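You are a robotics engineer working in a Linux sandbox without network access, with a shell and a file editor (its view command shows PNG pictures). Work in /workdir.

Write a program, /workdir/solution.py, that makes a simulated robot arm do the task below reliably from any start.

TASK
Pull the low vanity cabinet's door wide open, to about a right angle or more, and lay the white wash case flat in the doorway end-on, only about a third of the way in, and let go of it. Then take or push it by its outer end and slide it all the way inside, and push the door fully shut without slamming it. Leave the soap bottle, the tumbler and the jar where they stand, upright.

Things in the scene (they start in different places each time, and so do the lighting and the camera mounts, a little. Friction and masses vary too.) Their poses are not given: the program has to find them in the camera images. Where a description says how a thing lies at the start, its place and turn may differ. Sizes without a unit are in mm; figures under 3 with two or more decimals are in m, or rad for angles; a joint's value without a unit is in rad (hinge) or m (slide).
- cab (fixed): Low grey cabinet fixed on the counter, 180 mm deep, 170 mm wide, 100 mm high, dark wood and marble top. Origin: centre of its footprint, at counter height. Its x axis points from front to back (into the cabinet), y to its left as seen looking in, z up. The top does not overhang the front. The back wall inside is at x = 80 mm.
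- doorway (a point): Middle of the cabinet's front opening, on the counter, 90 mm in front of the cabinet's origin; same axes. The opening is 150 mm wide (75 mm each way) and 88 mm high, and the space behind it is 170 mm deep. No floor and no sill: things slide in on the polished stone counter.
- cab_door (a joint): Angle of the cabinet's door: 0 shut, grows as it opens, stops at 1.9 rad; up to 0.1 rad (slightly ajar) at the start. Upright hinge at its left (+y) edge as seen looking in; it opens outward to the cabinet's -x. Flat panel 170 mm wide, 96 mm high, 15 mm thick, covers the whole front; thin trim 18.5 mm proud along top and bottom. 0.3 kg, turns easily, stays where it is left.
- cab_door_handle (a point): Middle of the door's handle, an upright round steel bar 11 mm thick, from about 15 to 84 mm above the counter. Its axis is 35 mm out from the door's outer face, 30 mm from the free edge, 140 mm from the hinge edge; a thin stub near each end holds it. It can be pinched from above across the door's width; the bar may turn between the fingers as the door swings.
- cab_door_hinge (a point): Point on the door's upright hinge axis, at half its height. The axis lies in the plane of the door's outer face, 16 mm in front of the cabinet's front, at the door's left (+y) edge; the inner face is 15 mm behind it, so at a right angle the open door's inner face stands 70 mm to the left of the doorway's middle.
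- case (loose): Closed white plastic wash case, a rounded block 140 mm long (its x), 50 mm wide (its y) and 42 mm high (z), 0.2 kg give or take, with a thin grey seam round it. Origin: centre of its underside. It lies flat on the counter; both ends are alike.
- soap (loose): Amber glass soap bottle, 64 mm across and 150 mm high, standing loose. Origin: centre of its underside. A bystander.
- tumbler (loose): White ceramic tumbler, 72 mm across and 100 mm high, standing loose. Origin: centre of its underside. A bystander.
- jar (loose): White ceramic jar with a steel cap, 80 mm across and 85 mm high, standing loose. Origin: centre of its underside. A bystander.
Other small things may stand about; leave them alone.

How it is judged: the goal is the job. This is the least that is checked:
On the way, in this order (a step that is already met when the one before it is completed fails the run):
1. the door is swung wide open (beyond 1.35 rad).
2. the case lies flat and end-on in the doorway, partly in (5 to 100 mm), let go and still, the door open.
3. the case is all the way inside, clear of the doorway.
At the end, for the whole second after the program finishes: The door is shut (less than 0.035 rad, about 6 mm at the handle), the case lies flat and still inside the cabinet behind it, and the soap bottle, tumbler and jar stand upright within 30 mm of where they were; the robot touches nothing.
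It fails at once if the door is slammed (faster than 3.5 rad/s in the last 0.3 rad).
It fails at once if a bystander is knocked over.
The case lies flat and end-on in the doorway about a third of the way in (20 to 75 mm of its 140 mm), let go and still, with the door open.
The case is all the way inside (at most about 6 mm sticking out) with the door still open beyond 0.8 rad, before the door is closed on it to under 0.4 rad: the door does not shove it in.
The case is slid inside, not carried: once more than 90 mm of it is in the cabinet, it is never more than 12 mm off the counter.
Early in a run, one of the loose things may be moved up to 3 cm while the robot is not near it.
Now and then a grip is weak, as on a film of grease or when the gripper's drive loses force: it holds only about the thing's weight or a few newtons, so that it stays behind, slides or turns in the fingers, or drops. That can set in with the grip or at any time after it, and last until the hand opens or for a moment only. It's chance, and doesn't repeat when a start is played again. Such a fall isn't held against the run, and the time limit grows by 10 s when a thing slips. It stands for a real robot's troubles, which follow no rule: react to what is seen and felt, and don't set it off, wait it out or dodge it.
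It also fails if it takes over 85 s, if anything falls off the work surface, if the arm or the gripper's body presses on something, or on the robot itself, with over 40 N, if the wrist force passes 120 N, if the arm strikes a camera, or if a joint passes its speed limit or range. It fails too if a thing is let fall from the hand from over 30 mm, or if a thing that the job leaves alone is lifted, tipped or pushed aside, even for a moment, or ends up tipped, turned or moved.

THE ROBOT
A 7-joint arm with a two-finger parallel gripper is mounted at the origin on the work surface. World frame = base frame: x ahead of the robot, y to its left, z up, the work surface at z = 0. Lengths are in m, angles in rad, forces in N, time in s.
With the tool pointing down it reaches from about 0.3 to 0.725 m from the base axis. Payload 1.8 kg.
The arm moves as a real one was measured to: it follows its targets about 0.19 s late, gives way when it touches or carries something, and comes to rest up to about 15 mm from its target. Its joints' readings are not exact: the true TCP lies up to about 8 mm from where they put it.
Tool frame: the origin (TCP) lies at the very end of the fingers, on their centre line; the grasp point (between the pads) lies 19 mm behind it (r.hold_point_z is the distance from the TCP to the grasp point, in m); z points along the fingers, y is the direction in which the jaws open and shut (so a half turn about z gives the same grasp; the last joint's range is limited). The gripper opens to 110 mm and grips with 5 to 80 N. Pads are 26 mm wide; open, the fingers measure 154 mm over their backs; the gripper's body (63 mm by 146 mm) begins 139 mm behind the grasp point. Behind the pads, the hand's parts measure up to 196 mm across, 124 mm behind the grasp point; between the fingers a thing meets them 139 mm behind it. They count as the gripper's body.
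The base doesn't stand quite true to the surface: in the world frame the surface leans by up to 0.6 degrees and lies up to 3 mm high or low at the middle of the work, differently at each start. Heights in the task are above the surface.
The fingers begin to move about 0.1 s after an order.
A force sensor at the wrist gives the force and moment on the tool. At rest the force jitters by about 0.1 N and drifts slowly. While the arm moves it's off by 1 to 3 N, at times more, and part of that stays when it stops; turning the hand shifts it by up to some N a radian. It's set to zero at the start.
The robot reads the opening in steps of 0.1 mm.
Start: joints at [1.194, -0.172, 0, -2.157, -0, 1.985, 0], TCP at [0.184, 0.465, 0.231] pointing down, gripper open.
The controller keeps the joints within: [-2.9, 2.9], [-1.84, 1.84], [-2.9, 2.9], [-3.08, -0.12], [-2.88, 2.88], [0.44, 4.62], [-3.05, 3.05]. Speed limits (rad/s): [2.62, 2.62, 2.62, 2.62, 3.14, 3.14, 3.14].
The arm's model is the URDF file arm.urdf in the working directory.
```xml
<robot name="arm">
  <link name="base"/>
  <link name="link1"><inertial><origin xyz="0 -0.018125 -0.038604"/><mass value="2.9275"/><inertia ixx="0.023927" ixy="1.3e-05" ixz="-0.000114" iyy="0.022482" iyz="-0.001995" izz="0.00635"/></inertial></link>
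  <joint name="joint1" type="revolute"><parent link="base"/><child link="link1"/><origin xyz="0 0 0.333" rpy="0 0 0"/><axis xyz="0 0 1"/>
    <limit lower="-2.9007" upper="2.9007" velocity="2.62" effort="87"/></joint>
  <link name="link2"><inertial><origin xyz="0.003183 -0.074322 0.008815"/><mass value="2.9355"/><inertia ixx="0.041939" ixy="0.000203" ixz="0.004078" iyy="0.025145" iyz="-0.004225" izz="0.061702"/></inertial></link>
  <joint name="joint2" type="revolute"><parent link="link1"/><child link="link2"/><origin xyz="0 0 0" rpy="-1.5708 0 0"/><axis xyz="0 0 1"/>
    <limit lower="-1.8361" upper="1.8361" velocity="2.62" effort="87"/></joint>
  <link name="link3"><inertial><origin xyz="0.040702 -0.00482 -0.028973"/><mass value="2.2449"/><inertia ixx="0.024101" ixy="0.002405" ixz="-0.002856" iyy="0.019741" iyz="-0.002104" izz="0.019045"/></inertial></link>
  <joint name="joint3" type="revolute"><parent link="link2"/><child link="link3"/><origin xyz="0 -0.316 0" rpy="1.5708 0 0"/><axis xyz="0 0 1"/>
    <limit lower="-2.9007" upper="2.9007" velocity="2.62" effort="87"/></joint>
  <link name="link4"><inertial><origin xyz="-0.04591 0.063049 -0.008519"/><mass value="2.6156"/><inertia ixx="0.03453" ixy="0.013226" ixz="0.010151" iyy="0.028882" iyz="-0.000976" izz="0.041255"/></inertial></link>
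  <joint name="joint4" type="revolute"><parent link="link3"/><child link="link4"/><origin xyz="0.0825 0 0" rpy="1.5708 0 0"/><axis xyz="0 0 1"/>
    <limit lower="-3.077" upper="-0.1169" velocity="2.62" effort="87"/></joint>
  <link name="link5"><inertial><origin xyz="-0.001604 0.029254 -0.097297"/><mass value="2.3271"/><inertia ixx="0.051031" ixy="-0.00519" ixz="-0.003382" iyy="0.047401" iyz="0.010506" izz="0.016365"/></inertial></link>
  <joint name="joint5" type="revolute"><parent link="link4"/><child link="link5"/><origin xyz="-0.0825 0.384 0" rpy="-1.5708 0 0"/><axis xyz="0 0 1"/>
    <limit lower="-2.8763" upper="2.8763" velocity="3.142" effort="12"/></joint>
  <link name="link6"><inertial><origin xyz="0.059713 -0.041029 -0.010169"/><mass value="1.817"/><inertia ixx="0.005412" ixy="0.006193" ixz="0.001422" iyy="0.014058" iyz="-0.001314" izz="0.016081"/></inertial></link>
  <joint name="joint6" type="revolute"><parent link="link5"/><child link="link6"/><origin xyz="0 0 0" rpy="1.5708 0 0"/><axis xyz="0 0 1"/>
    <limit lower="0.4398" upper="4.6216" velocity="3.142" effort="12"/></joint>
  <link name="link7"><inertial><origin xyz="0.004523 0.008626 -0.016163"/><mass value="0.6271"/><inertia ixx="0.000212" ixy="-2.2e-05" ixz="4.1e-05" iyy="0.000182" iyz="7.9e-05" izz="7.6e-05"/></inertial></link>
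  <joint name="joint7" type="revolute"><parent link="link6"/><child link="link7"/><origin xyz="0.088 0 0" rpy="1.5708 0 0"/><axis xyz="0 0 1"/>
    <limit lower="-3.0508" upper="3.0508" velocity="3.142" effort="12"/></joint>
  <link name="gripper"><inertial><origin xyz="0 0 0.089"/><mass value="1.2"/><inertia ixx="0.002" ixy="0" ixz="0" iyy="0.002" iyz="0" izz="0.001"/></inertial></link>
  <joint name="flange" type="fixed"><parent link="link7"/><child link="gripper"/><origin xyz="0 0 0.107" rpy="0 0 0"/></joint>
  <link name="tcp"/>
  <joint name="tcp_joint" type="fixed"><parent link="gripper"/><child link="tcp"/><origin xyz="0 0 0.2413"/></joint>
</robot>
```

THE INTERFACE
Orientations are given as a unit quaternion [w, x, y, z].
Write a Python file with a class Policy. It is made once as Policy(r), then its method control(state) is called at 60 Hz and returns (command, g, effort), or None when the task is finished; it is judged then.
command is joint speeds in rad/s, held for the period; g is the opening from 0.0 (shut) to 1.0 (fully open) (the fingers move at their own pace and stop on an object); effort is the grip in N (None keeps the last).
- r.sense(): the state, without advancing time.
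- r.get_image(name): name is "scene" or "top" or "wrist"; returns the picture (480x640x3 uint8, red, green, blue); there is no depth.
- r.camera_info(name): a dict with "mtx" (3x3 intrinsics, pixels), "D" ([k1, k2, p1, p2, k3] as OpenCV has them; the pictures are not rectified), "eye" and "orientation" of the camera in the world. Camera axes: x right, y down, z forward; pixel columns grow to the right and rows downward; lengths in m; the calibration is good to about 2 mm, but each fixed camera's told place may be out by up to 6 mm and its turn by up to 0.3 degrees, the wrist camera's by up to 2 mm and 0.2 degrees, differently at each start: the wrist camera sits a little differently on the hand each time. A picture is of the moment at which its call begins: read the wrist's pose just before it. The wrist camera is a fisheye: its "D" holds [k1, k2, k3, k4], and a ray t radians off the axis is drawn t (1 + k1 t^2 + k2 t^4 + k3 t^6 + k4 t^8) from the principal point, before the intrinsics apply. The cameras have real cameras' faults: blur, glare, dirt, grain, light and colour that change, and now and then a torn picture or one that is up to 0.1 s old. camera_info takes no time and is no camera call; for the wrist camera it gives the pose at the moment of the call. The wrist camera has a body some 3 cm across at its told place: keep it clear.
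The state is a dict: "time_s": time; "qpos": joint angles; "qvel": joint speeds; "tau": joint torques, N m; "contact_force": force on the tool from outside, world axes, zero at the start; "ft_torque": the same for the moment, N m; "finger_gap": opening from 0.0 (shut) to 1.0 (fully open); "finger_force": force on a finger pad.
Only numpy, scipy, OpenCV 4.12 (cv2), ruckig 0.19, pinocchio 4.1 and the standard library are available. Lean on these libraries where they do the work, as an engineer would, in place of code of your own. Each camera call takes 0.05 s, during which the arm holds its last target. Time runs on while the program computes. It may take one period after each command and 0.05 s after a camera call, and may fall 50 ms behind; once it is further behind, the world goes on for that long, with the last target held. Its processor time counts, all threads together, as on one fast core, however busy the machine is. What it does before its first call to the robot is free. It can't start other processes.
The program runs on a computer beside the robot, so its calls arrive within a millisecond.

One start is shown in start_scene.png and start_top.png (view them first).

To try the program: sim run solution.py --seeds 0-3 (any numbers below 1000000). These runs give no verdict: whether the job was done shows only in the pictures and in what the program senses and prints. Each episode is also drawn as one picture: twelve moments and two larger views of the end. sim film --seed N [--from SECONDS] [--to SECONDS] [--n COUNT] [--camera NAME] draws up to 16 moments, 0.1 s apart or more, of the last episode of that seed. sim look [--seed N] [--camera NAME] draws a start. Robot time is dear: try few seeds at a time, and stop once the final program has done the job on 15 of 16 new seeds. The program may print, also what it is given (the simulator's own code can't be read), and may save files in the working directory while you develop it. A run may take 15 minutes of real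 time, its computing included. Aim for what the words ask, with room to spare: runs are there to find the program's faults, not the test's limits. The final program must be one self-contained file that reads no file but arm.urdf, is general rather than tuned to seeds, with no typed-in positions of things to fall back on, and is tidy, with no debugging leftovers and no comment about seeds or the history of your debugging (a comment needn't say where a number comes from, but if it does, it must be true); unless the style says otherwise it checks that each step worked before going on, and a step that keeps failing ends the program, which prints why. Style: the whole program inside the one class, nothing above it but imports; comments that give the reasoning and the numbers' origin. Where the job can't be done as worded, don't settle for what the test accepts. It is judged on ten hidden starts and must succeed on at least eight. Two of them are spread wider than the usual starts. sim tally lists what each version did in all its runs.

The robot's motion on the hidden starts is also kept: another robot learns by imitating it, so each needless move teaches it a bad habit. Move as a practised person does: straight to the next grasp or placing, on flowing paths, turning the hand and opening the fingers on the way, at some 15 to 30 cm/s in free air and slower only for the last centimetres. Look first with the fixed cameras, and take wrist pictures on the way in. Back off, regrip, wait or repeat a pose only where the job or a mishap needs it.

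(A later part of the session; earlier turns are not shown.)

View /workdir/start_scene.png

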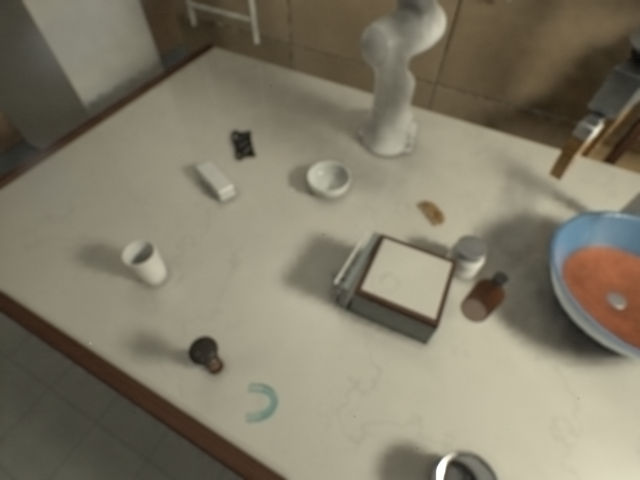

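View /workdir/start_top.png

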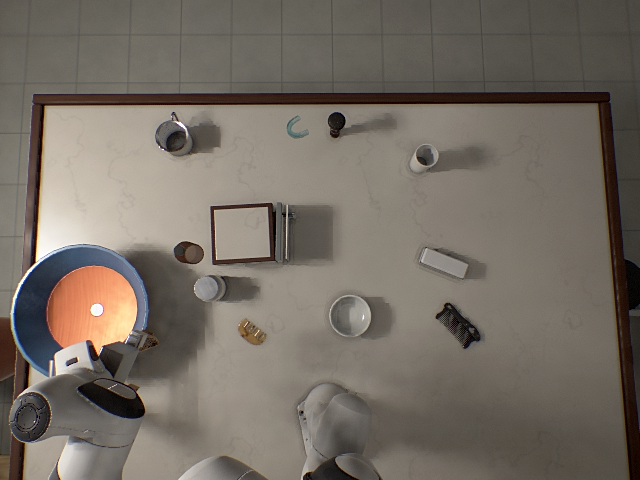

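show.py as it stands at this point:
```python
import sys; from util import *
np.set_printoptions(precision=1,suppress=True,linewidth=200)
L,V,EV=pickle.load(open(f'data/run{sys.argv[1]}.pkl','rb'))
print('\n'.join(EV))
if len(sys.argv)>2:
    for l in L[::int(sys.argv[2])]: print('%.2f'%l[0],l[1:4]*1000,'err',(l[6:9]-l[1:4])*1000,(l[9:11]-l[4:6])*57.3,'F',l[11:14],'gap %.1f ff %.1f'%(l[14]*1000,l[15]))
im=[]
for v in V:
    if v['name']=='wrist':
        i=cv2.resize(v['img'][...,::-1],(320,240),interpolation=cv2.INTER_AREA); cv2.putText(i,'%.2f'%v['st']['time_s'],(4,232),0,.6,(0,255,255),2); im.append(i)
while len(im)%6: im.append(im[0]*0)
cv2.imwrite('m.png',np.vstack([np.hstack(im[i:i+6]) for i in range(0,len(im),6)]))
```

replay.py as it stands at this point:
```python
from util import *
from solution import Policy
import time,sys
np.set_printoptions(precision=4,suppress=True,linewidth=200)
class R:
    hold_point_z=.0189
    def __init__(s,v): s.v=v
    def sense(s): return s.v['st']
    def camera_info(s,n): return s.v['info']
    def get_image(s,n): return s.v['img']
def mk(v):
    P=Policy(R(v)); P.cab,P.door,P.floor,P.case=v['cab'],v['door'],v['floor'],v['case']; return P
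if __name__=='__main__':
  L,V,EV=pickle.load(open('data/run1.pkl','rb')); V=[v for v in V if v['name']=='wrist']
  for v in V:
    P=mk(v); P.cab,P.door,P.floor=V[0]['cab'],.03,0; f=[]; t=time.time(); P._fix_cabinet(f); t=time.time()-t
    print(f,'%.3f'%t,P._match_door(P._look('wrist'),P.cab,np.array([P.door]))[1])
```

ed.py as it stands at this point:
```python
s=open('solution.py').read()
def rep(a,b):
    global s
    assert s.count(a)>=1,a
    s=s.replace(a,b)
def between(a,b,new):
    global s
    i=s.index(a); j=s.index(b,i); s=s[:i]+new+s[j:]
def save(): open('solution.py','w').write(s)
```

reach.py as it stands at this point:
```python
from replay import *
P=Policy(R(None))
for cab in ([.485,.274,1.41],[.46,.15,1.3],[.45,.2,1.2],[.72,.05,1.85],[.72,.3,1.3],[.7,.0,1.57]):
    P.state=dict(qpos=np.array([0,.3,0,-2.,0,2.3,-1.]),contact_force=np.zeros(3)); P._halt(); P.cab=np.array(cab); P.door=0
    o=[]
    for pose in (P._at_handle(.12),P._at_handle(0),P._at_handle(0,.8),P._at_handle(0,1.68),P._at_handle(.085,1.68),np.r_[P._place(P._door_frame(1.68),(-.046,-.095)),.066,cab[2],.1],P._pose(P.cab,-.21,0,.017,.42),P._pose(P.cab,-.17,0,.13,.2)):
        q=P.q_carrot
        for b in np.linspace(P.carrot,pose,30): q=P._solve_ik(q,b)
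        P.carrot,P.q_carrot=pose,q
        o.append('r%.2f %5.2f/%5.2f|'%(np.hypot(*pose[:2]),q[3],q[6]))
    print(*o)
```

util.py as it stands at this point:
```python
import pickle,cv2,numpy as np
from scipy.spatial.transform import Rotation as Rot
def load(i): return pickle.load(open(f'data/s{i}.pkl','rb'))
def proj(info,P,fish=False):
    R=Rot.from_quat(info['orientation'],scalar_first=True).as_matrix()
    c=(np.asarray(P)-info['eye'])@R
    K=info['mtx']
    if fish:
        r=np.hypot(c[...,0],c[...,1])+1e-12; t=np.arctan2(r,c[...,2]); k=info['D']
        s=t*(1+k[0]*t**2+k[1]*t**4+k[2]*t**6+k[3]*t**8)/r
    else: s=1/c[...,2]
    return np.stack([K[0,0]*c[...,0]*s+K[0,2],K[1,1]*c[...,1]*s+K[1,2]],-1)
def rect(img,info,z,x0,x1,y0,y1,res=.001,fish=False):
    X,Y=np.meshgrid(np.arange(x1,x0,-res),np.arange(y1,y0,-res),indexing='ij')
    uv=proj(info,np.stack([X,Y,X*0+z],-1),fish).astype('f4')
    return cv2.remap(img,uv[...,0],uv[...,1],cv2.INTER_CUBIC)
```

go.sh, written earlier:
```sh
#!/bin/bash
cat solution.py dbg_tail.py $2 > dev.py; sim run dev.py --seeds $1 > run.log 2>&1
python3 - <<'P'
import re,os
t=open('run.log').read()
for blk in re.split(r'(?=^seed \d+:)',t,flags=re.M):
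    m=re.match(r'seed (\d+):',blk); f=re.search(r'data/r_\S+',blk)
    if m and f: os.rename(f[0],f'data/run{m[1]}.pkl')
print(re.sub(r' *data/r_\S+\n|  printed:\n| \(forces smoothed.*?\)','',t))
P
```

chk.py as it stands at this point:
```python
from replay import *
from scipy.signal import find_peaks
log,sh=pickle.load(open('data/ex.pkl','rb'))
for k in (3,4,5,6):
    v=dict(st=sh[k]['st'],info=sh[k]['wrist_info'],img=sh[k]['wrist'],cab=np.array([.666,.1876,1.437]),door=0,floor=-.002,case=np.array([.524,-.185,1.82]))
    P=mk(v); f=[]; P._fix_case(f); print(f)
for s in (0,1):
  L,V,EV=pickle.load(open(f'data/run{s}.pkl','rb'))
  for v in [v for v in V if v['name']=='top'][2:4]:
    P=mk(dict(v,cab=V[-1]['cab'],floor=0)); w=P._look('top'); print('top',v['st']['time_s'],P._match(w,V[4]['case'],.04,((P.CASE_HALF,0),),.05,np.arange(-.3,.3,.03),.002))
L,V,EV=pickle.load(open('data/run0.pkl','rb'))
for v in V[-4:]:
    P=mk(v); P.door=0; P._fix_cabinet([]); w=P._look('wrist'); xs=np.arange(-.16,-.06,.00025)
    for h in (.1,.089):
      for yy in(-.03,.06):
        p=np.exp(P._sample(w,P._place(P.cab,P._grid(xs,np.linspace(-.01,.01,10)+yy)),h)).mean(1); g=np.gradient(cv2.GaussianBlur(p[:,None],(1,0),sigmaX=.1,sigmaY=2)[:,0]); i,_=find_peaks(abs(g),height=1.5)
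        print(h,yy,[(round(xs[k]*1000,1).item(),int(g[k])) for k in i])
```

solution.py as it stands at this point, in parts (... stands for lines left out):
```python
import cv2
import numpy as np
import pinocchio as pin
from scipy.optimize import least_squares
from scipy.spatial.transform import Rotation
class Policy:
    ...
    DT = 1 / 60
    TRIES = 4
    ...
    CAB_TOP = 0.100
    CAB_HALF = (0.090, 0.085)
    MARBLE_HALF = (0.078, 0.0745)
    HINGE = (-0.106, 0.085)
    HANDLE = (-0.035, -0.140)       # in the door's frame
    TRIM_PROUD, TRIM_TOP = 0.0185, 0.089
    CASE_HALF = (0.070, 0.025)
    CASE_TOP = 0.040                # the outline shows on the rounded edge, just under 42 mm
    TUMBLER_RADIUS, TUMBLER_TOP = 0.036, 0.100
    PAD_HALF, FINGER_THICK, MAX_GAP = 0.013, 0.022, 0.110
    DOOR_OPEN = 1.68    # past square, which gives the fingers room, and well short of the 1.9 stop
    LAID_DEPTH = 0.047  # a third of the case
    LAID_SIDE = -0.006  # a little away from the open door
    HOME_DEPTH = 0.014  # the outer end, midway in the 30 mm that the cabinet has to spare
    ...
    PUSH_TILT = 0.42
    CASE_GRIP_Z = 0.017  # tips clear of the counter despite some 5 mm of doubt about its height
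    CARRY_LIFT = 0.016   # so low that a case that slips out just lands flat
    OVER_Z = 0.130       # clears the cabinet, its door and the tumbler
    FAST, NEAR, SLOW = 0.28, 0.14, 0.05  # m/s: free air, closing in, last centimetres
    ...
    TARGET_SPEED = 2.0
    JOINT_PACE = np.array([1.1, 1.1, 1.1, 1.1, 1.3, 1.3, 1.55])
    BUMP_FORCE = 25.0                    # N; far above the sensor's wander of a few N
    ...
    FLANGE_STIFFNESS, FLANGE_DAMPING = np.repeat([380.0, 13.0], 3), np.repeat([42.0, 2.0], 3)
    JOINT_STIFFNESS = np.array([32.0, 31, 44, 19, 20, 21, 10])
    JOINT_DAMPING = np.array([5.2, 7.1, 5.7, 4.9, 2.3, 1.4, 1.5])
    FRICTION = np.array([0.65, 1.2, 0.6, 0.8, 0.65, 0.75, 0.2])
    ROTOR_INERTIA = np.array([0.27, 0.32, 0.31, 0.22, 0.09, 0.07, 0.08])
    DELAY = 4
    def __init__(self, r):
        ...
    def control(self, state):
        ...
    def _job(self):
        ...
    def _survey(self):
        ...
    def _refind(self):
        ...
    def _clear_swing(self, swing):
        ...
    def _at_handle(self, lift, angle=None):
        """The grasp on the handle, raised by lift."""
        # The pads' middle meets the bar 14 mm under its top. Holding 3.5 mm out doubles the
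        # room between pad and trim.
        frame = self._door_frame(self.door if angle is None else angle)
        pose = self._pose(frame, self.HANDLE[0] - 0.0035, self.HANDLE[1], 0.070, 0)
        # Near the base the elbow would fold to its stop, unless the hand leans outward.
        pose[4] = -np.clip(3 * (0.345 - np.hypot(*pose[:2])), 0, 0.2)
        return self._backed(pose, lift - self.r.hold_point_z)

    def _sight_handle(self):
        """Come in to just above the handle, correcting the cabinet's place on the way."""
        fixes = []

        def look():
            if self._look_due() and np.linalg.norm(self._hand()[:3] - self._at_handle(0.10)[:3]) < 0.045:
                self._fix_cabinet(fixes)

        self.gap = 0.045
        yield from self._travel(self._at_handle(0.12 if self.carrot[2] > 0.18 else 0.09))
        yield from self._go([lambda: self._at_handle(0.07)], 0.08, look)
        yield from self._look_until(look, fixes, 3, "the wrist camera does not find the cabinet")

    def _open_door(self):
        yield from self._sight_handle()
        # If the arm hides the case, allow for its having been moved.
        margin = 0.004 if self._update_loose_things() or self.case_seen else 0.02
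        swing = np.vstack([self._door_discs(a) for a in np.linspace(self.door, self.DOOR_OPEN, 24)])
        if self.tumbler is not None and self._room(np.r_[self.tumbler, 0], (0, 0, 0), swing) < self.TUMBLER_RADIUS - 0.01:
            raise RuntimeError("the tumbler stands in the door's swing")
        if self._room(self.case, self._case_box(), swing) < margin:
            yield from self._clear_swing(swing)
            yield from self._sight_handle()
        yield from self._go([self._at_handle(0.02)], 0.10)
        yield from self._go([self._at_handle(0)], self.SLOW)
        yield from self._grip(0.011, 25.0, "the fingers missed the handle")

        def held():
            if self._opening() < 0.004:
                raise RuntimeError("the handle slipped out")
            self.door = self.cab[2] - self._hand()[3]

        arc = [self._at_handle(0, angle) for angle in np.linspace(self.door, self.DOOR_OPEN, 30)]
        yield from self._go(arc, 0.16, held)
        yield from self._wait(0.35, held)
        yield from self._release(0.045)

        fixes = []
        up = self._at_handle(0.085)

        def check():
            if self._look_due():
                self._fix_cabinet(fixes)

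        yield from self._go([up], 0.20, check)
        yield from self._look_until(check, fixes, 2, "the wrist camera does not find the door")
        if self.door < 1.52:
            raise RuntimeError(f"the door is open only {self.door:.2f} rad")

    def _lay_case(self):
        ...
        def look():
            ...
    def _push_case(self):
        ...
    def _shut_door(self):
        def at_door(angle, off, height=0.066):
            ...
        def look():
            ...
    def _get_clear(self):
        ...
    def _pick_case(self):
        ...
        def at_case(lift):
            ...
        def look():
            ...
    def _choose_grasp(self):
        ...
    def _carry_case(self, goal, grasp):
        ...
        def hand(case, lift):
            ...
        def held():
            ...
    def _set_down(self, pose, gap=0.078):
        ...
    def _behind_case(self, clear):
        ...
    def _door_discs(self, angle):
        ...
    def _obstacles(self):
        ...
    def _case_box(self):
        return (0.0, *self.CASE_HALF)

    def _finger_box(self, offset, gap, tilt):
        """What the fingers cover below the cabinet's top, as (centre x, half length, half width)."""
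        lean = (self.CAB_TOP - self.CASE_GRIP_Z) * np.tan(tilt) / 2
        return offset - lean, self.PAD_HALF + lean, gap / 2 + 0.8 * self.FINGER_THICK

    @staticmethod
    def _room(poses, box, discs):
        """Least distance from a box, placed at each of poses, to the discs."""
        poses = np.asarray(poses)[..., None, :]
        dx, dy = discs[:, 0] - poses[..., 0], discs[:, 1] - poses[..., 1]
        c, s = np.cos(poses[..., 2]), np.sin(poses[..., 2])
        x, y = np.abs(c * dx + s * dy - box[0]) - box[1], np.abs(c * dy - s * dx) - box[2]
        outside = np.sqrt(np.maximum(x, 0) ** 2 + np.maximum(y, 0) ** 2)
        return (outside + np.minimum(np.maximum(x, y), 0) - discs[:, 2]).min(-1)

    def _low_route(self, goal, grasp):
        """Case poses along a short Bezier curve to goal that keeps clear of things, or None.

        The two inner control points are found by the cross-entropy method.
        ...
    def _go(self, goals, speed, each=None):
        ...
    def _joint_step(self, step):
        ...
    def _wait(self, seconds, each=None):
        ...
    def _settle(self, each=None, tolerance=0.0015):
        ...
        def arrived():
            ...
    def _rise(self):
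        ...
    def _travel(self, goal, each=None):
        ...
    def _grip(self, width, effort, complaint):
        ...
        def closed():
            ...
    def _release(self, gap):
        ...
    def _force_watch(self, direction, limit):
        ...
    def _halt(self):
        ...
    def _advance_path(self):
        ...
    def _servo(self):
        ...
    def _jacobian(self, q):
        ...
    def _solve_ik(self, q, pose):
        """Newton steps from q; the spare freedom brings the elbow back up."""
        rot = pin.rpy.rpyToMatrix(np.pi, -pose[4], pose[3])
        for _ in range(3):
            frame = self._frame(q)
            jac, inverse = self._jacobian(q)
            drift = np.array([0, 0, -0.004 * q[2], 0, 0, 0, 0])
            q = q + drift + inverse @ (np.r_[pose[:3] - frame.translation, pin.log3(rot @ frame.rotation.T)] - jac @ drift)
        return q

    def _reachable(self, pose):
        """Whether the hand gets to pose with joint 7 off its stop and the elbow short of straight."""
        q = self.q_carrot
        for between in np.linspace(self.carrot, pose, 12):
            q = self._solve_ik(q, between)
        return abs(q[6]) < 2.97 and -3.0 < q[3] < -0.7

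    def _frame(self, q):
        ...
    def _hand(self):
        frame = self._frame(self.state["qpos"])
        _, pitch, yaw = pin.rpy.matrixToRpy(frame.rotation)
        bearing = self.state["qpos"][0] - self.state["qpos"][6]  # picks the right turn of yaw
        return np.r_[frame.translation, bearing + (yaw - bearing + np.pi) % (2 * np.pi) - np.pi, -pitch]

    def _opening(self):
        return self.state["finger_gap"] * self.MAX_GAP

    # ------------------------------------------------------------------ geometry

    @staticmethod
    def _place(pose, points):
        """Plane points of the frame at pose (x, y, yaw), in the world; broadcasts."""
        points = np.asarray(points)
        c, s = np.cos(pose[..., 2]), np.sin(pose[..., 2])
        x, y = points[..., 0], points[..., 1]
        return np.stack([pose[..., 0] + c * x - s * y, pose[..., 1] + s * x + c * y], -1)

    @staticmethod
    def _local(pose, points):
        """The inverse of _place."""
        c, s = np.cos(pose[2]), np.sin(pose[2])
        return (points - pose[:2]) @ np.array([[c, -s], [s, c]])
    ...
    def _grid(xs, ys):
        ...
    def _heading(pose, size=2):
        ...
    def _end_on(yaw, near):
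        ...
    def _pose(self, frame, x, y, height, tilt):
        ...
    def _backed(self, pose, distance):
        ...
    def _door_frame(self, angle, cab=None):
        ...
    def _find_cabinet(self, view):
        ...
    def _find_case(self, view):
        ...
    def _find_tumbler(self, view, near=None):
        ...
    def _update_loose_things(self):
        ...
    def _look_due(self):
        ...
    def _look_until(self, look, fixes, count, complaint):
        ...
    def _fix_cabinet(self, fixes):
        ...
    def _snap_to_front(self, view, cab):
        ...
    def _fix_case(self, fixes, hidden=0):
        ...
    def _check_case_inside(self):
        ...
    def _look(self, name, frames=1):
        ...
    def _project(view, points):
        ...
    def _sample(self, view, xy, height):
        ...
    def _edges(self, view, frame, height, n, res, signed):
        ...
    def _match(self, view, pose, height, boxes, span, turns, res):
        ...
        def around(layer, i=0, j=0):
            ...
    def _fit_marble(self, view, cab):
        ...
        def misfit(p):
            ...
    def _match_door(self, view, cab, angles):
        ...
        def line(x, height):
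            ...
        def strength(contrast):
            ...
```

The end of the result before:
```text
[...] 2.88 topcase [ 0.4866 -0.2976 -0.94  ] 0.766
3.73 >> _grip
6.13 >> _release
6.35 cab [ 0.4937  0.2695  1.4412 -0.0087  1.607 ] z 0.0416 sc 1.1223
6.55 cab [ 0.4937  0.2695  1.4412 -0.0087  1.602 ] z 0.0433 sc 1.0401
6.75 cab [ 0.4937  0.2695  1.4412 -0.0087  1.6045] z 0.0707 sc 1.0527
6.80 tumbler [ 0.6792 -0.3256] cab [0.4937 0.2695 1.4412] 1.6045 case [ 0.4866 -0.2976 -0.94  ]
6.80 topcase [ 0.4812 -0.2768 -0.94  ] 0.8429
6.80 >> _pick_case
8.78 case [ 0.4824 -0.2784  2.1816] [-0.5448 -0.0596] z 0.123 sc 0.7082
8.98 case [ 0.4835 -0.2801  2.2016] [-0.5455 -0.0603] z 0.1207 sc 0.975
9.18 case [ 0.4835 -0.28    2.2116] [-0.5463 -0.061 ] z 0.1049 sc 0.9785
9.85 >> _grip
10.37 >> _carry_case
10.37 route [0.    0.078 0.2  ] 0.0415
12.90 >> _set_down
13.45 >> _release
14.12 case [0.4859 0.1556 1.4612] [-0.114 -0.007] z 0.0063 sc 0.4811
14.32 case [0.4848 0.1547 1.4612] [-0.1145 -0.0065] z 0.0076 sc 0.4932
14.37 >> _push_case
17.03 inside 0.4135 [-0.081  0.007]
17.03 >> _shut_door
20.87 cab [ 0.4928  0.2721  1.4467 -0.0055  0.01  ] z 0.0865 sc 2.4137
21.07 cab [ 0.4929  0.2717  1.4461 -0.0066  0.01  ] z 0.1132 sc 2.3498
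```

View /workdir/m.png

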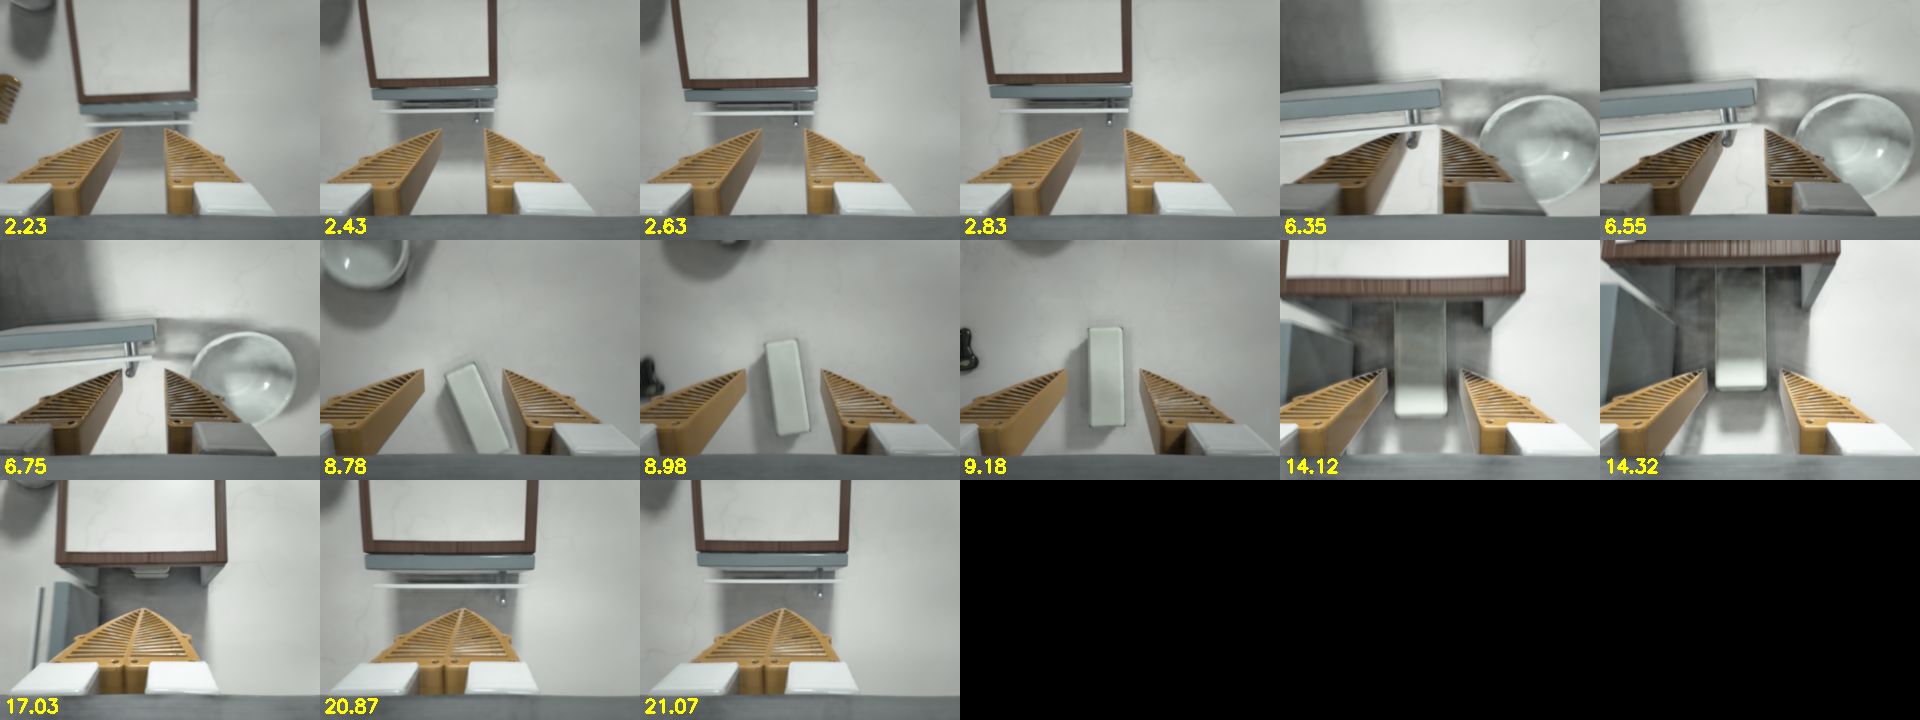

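```bash
cd /workdir; python3 show.py 11 8 | awk '(($1>3.9 && $1<6.9)||($1>12.8&&$1<13.8)||($1>19.5&&$1<20.6)) && /err/'; cat > bowl.py <<'E'
from replay import *
from scipy.optimize import minimize
L,V,EV=pickle.load(open('data/run11.pkl','rb'))
W=[v for v in V if v['name']=='wrist']
P=mk(W[6]); w=P._look('wrist'); P.floor=0;t=mk(dict(V[0],floor=0))._look('top')
a=np.linspace(0,2*np.pi,90); 
for h in (.03,.04,.05,.06):
    xs=np.arange(.2,.38,.0004);ys=np.arange(-.15,.03,.0004)
    i1=rect(W[6]['img'],W[6]['info'],h-.0087,.19,.39,-.16,.04,.0005,True); i2=rect(V[0]['img'],dict(V[0]['info'],eye=V[0]['info']['eye']+[.0087,-.004,0]),h,.19,.39,-.16,.04,.0005)
    o=np.vstack([i1[:400,:400],i2[:400,:400]]); M=o if h==.03 else np.hstack([M,o])
cv2.imwrite('m.png',M[...,::-1])
for i,(cab,*_) in enumerate(pickle.load(open('data/res.pkl','rb'))):
    P.cab=cab; print(i,'%.3f'%(P._room(np.array([.285,-.055,0]),(0,0,0),P._door_discs(1.68))-.058),end='; ')
E
python3 bowl.py
```

View /workdir/m.png

```text
3.97 [529.5 116.7  45.1] err [-0.8  0.4 -1.7] [0.  0.1] F [ 0.7  0.2 -0.1] gap 45.0 ff 0.0
4.10 [528.7 116.6  42.2] err [-0.1  0.6  0.2] [0.  0.1] F [ 0.1 -0.4 -0.5] gap 40.3 ff 0.0
4.23 [528.  117.4  42.2] err [ 0.7 -0.3  0.2] [0.  0.1] F [ 2.1  0.9 -4.2] gap 8.3 ff 24.9
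4.37 [528.2 117.4  42.2] err [ 0.3 -0.7  0.2] [-0.1  0. ] F [-0.4  0.1 -0.6] gap 8.3 ff 25.0
4.50 [527.6 116.   42.2] err [-2.1 -5.1  0.2] [-2.3  0. ] F [-0.6  1.9  0.3] gap 8.3 ff 25.0
4.63 [521.6 105.4  42.2] err [-4.9 -9.1  0.2] [-4.2 -0.1] F [-0.9  2.4 -0. ] gap 8.3 ff 25.0
4.77 [508.8  87.6  42.2] err [-4.9 -8.1  0.2] [-4.3 -0.1] F [-2.6  2.3 -0.6] gap 8.3 ff 25.0
4.90 [494.8  73.3  42.1] err [-6.2 -8.5  0.3] [-4.4 -0.1] F [-2.   2.5 -0.2] gap 8.3 ff 25.0
5.03 [478.6  60.6  42. ] err [-7.1 -8.3  0.4] [-4.4 -0. ] F [-2.3  2.1  0.5] gap 8.3 ff 25.0
5.17 [460.6  50.3  42. ] err [-8.  -7.8  0.4] [-4.4 -0. ] F [-2.3  4.9  0.7] gap 8.3 ff 25.0
5.30 [441.4  42.7  41.9] err [-8.9 -7.   0.5] [-4.4  0. ] F [-3.   5.7  0.2] gap 8.3 ff 25.0
5.43 [421.6  38.   41.8] err [-9.9 -6.2  0.6] [-4.4 -0. ] F [-2.4  8.4 -0.1] gap 8.3 ff 25.0
5.57 [401.7  36.1  41.7] err [-11.2  -5.1   0.7] [-4.4 -0.1] F [-1.  10.  -1.4] gap 8.3 ff 25.0
5.70 [381.5  37.   41.6] err [-12.2  -3.7   0.8] [-4.3 -0.2] F [-1.2  8.6 -3.1] gap 8.3 ff 25.0
5.83 [361.3  40.8  41.5] err [-12.4  -2.2   0.9] [-4.1 -0.5] F [ 0.6  9.7 -4.7] gap 8.3 ff 25.0
5.97 [342.   47.2  41.6] err [-10.   -2.1   0.8] [-2.9 -0.9] F [ 1.  11.3 -7.5] gap 8.3 ff 25.0
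6.10 [331.   52.   41.7] err [-6.1 -3.7  0.7] [-0.7 -0.5] F [ 2.8 13.  -7.6] gap 8.3 ff 25.0
6.23 [329.1  52.9  41.7] err [-4.8 -4.2  0.7] [-0.  -0.2] F [ 4.3 13.5 -7.5] gap 8.3 ff 25.0
6.42 [325.9  43.8  41.9] err [-1.6  4.9  1.1] [0.6 0.2] F [-0.6  0.1 -0.2] gap 43.0 ff 0.0
6.55 [320.7  41.5  46.8] err [ 4.4  6.9 11. ] [0.2 0.8] F [-0.8  1.7 -1.6] gap 44.9 ff 0.0
6.73 [323.6  41.1  67.3] err [ 2.9  6.9 15.1] [0.1 0.2] F [ 0.4  2.  -1.1] gap 45.0 ff 0.0
12.85 [485.3 124.6  23.1] err [-0.4  7.2 -1.1] [-0.7 -0. ] F [ 0.3  0.6 -1.7] gap 48.3 ff 30.0
12.98 [485.  137.4  20.2] err [-0.   7.4 -0.4] [-0.6  0. ] F [ 0.2 -1.2 -1.7] gap 48.3 ff 30.0
13.12 [485.6 150.1  18.2] err [-0.6  3.9 -1.6] [-0.4 -0. ] F [-0.2 -0.2 -1. ] gap 48.3 ff 30.0
13.25 [486.  156.8  14.6] err [-0.9 -0.2 -2.7] [-0.1 -0. ] F [-0.5  0.5 -1.1] gap 48.3 ff 30.0
13.38 [486.  156.3   9.2] err [-1.   0.4 -2.1] [ 0.2 -0. ] F [ 0.2 -1.1 -2.3] gap 48.3 ff 30.0
13.52 [487.2 157.2   7.3] err [-1.  -0.7 -0.3] [ 0.  -0.1] F [-0.1 -1.3 -0.3] gap 48.3 ff 30.0
13.65 [487.3 157.    7.3] err [-1.1 -0.5 -0.3] [ 0.  -0.1] F [ 0.3 -0.7 -0.2] gap 70.2 ff 0.0
13.78 [487.4 156.6   7.3] err [-1.5 -2.2 -0.3] [0.1 0.2] F [ 0.1 -0.  -0.1] gap 77.6 ff 0.0
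19.53 [485.6 138.7  57.4] err [ 0.9  3.3 -0.1] [ 0. -0.] F [-0.2 -0.8 -0.1] gap 0.4 ff 0.3
19.67 [488.1 144.6  57.2] err [-0.4  1.8  0.1] [ 0.  -0.1] F [ 0.2 -0.6  0.1] gap 0.4 ff 0.2
19.80 [488.8 148.4  57.4] err [-0.6  1.8 -0.1] [ 0.1 -0.1] F [ 0.6 -1.  -0.4] gap 0.4 ff 0.2
19.93 [489.4 152.2  57.4] err [-0.7  1.6 -0.1] [ 0.1 -0.1] F [ 0.3 -1.2  0. ] gap 0.4 ff 0.2
20.07 [490.  154.8  57.2] err [-0.8  2.8  0.1] [ 0. -0.] F [-1.  -3.3  1. ] gap 0.4 ff 1.4
20.20 [490.1 155.1  57.2] err [-0.  0. -0.] [-0.   0.1] F [-0.8 -5.4  1.5] gap 0.4 ff 2.4
20.33 [490.6 153.6  57.2] err [-1.  -1.2  0.6] [0.1 0.1] F [0.3 0.  0. ] gap 0.4 ff 0.0
20.47 [489.9 147.2  57.8] err [-2.1 -6.1  2.7] [0.1 0.2] F [ 0.4  1.  -0.4] gap 0.4 ff 0.0
0 0.154; 1 0.190; 2 0.151; 3 0.193; 4 0.058; 5 0.088; 6 0.098; 7 0.129; 8 0.160; 9 0.201; 10 0.097; 11 0.026; 12 0.165; 13 0.056; 14 0.130; 15 0.094; 16 0.172; 17 0.181; 18 0.126; 19 0.148; 20 0.060; 21 0.127; 22 0.151; 23 0.174;
```

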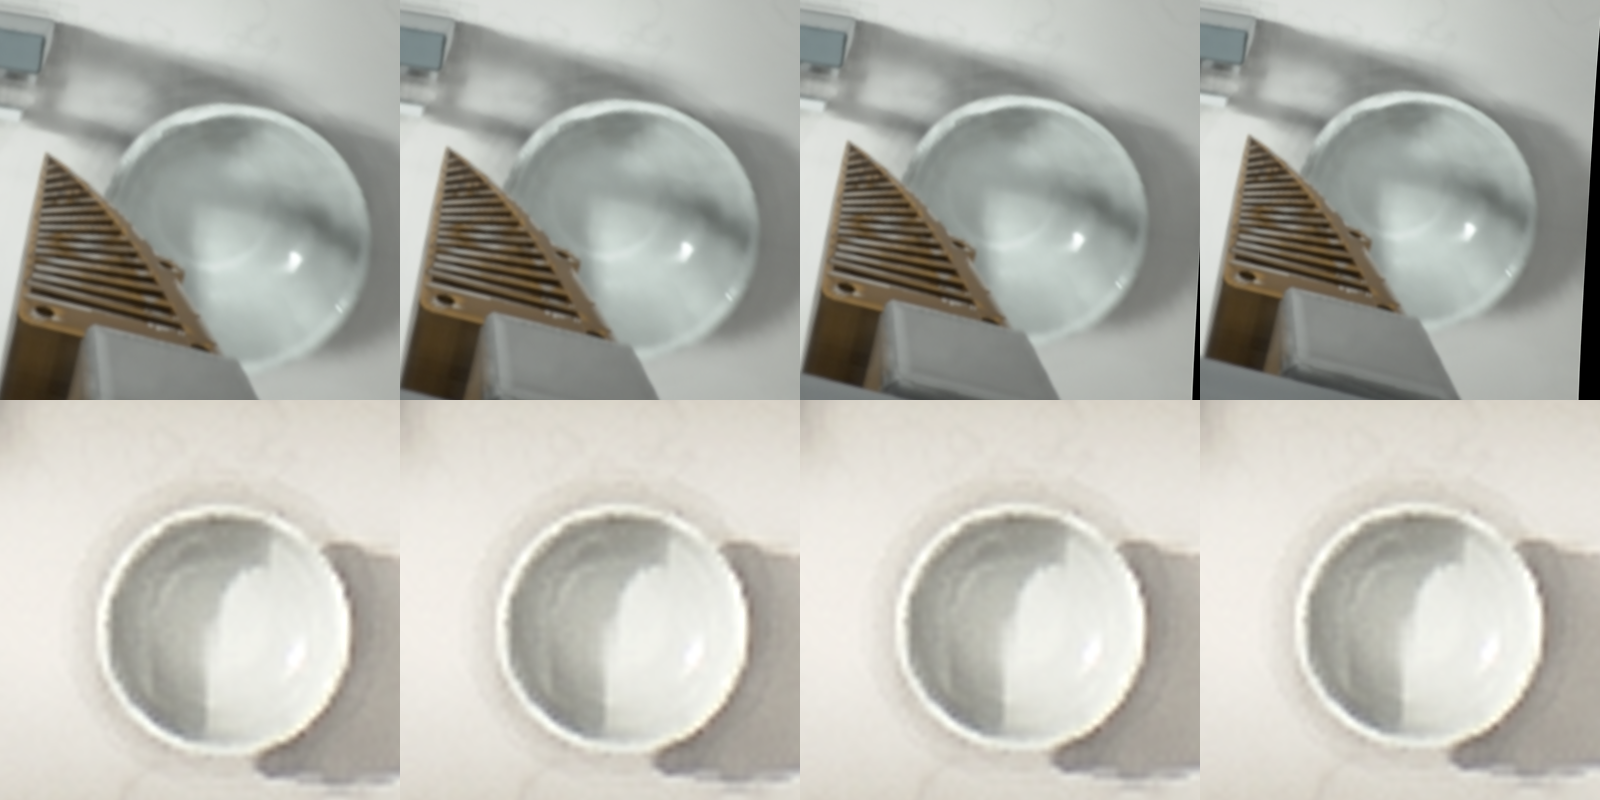

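```bash
cd /workdir; python3 - <<'E'
from ed import *
between("        # The pads' middle meets","    def _sight_handle",'''        # The fingers take the top 27 mm of the bar. Holding 3.5 mm out doubles the room
        # between pad and trim.
        frame = self._door_frame(self.door if angle is None else angle)
        return self._pose(frame, self.HANDLE[0] - 0.0035, self.HANDLE[1], 0.057 + lift, 0)

''')
rep("rot = pin.rpy.rpyToMatrix(np.pi, -pose[4], pose[3])","rot = self._lean(pose) @ pin.rpy.rpyToMatrix(np.pi, -pose[4], pose[3])")
rep("pin.rpy.matrixToRpy(frame.rotation)","pin.rpy.matrixToRpy(self._lean(frame.translation).T @ frame.rotation)")
rep("    def _reachable(",'''    @staticmethod
    def _lean(place):
        """An extra lean of the hand at the ends of the 0.3 to 0.725 m reach, which spares the elbow."""
        radius = np.hypot(place[0], place[1])
        outward = np.clip(2.5 * (0.345 - radius), 0, 0.25) - np.clip(2 * (radius - 0.725), 0, 0.2)
        return pin.exp3(outward / radius * np.array([-place[1], place[0], 0]))

    def _reachable(''')
between("        yield from self._grip(0.011","        fixes = []\n        up",'''        yield from self._grip(0.011, 18.0, "the fingers missed the handle")
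        zero = self.state["contact_force"].copy()
        give = np.zeros(5)

        def held():
            if self._opening() < 0.004:
                raise RuntimeError("the handle slipped out")
            hand = self._hand()
            self.door = self.cab[2] - hand[3]
            # The hinge is known to a few mm only, so the hand yields to a pull along the door.
            along = np.cross([0, 0, 1], self._heading(hand, 3))
            pull = (self.state["contact_force"] - zero) @ along
            give[:3] += 0.0007 * self.DT * (pull - np.clip(pull, -2, 2)) * along

        def on_arc(angle):
            return lambda: self._at_handle(0, angle) + give

        yield from self._go([on_arc(a) for a in np.linspace(self.door, self.DOOR_OPEN, 30)], 0.16, held)
        yield from self._wait(0.4, held)
        yield from self._release(0.040)

''')
rep("        up = self._at_handle(0.085)\n","")
rep("yield from self._go([up], 0.20, check)","yield from self._go([self.carrot + [0, 0, self.OVER_Z - 0.057, 0, 0]], 0.20, check)")
rep("self.gap = 0.045","self.gap = 0.040")
rep("self._at_handle(0.12 if self.carrot[2] > 0.18 else 0.09)","self._at_handle(0.115 if self.carrot[2] > 0.18 else 0.085)")
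rep("self._at_handle(0.07)","self._at_handle(0.065)")
rep("self._at_handle(0.10)[:3]","self._at_handle(0.095)[:3]")
save()
E
python3 reach.py; ./go.sh 2-7; cat > summ.py <<'E'
import sys; from util import *
for s in sys.argv[1:]:
    L,V,EV=pickle.load(open(f'data/run{s}.pkl','rb')); print('---',s,'maxF %.1f'%np.linalg.norm(L[:,11:14],axis=1).max(),'q4',L[:,19].min().round(2),L[:,19].max().round(2),'q7',L[:,22].min().round(2))
    o=[]
    for e in EV:
        w=e.replace('[',' ').replace(']',' ').split()
        if w[1]=='cab': o.append('D(None)' if w[2]=='None' else 'D%.3f/f%.0f/%.1f'%(float(w[6]),float(w[5])*1000,float(w[-1])))
        elif w[1]=='case': o.append('C(None %s)'%w[-1] if w[2]=='None' else 'C%.0f,%.0f/%.2f'%(float(w[5])*1000,float(w[6])*1000,float(w[-1])))
        elif w[1] in('inside','route'): o.append(e.split(' ',1)[1])
        elif w[1]=='topcase': o.append('T%.2f'%float(w[-1]))
    print(' '.join(o))
E
python3 summ.py 2 3 4 5 6 7
```

```text
r0.53 -2.15/-1.18| r0.53 -2.27/-1.18| r0.44 -2.59/-0.50| r0.32 -2.88/ 0.45| r0.32 -2.76/ 0.45| r0.33 -2.91/-1.25| r0.46 -2.57/-2.12| r0.47 -2.49/-1.46|
r0.47 -2.33/-1.31| r0.47 -2.47/-1.31| r0.39 -2.74/-0.68| r0.27 -2.89/ 0.20| r0.27 -2.77/ 0.20| r0.27 -2.90/-1.44| r0.41 -2.65/-2.25| r0.41 -2.62/-1.63|
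r0.45 -2.40/-1.10| r0.45 -2.54/-1.10| r0.35 -2.85/-0.44| r0.23 -2.92/ 0.58| r0.23 -2.80/ 0.58| r0.26 -2.94/-1.04| r0.37 -2.84/-2.14| r0.39 -2.74/-1.38|
r0.82 -1.06/-1.94| r0.82 -1.23/-1.94| r0.79 -1.29/-1.28| r0.69 -1.61/-0.50| r0.69 -1.53/-0.50| r0.66 -1.64/-2.21| r0.79 -0.54/-2.27| r0.78 -0.96/-2.11|
r0.75 -1.21/-1.10| r0.75 -1.37/-1.10| r0.65 -1.81/-0.38| r0.53 -2.27/ 0.58| r0.53 -2.19/ 0.58| r0.55 -2.25/-1.17| r0.67 -1.89/-1.77| r0.69 -1.70/-1.30|
r0.77 -1.17/-1.76| r0.77 -1.33/-1.76| r0.72 -1.42/-1.10| r0.61 -1.97/-0.30| r0.61 -1.89/-0.30| r0.59 -1.99/-2.03| r0.73 -1.00/-2.15| r0.72 -1.23/-1.95|
seed 2: ran (22.12 s, 0.24 s of it while the program computed)
  peaks: {'wrist_N': 13.28, 'joint_speed': 0.53}
    Done: the case is inside and the door is shut.
seed 3: ran (30.97 s, 0.27 s of it while the program computed)
  peaks: {'wrist_N': 25.91, 'joint_speed': 0.51}
    15.2 s, laying the case in the doorway: the hand met 25 N
    Done: the case is inside and the door is shut.
seed 4: ran (20.97 s, 0.24 s of it while the program computed)
  peaks: {'wrist_N': 7.87, 'joint_speed': 0.51}
    Done: the case is inside and the door is shut.
seed 5: ran (27.73 s, 0.25 s of it while the program computed)
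  peaks: {'wrist_N': 8.72, 'joint_speed': 0.51}
    Done: the case is inside and the door is shut.
seed 6: ran (32.54 s, 0.71 s of it while the program computed)
  peaks: {'wrist_N': 9.65, 'joint_speed': 0.34}
    8.8 s, opening the door: the wrist camera does not find the door
    16.2 s, opening the door: the wrist camera does not find the cabinet
    23.7 s, opening the door: the wrist camera does not find the cabinet
    31.2 s, opening the door: the wrist camera does not find the cabinet
    Stopped: opening the door failed 4 times.
seed 7: ran (22.18 s, 0.27 s of it while the program computed)
  peaks: {'wrist_N': 13.5, 'joint_speed': 0.51}
    Done: the case is inside and the door is shut.
seed 2 drawn, picture: /workdir/pics/film_38_2.png
seed 3 drawn, picture: /workdir/pics/film_38_3.png
seed 4 drawn, picture: /workdir/pics/film_38_4.png
seed 5 drawn, picture: /workdir/pics/film_38_5.png
seed 6 drawn, picture: /workdir/pics/film_38_6.png
seed 7 drawn, picture: /workdir/pics/film_38_7.png
6 run

--- 2 maxF 12.6 q4 -2.44 -1.5 q7 -2.01
D0.050/f0/1.6 D0.060/f-4/2.1 D0.060/f-4/2.0 T0.93 D(None) D(None) D1.599/f-4/0.8 D1.614/f-4/0.9 T0.89 C-550,49/0.47 C-551,50/0.96 C-551,51/1.00 route [0.    0.078 0.2  ] 0.0379 C-116,-6/0.51 C-116,-6/0.55 inside 0.6733 [-0.081  0.008] D0.005/f-0/2.3 D0.010/f-2/2.3
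--- 3 maxF 28.1 q4 -2.81 -1.38 q7 -3.03
D0.005/f-2/1.5 D0.010/f-4/2.4 D0.010/f-4/2.4 T0.86 D1.612/f-4/0.9 D1.567/f-4/0.8 T0.18 C-367,179/0.84 C-368,176/0.91 C-369,174/0.91 route [0.    0.078 0.2  ] 0.0286 T0.23 C-122,209/1.00 C-122,209/1.00 C-122,209/1.00 route [0.    0.078 0.2  ] None C-112,-6/0.46 C-112,-5/0.50 inside 0.7871 [-0.085 -0.003] D0.010/f-1/2.7 D0.010/f-2/2.6
--- 4 maxF 10.7 q4 -2.66 -1.89 q7 -2.5
D0.055/f1/1.6 D0.060/f-2/2.1 D0.065/f-3/2.1 T0.89 D1.611/f-2/1.0 D1.606/f-2/0.9 T0.55 C-374,30/0.65 C-374,30/1.01 C-374,30/1.02 route [0.    0.078 0.2  ] 0.0314 C-122,-6/0.51 C-123,-6/0.53 inside 0.6705 [-0.084 -0.011] D0.010/f0/2.5 D0.010/f-1/2.4
--- 5 maxF 16.6 q4 -2.68 -1.89 q7 -2.38
D0.005/f-5/1.7 D0.005/f-6/3.1 D0.005/f-6/3.1 T0.91 C-290,160/0.55 C-299,172/0.97 C-308,184/0.98 route [0.    0.078 0.2  ] 0.1351 D0.015/f-5/2.8 D0.010/f-6/3.1 D0.005/f-5/3.1 D1.694/f-5/2.1 D1.684/f-5/2.3 T0.20 C-381,107/0.66 C-381,107/0.98 C-381,107/0.97 route [0.    0.078 0.2  ] 0.0306 C-117,-7/0.39 C-116,-6/0.36 inside 0.9478 [-0.076 -0.003] D0.010/f-3/3.2 D0.010/f-4/3.2
--- 6 maxF 8.1 q4 -2.63 -1.81 q7 -1.53
D(None) D0.100/f-0/1.2 D0.100/f-0/1.2 D0.105/f-0/1.3 T0.68 D1.629/f-0/0.9 D(None) D(None) D(None) D(None) D(None) D(None) D(None) D(None) D(None) D(None) D(None) D(None) D(None) D(None) D(None) D(None) D(None) D(None) D(None) D(None) D(None) D(None) D(None) D(None) D(None) D(None) D(None) D(None) D(None) D(None) D(None) D(None) D(None) D(None) D(None) D(None) D(None) D(None) D(None)
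--- 7 maxF 13.3 q4 -2.45 -1.6 q7 -2.58
D0.025/f3/1.6 D0.030/f-1/2.3 D0.030/f-1/2.2 T0.90 D1.608/f-1/0.9 D1.613/f-1/0.9 T0.73 C-507,79/0.97 C-508,79/0.98 C-508,79/0.99 route [0.    0.078 0.2  ] 0.0309 C-114,-5/0.49 C-116,-4/0.46 inside 0.7811 [-0.074 -0.003] D0.010/f2/2.5 D0.010/f1/2.4
```

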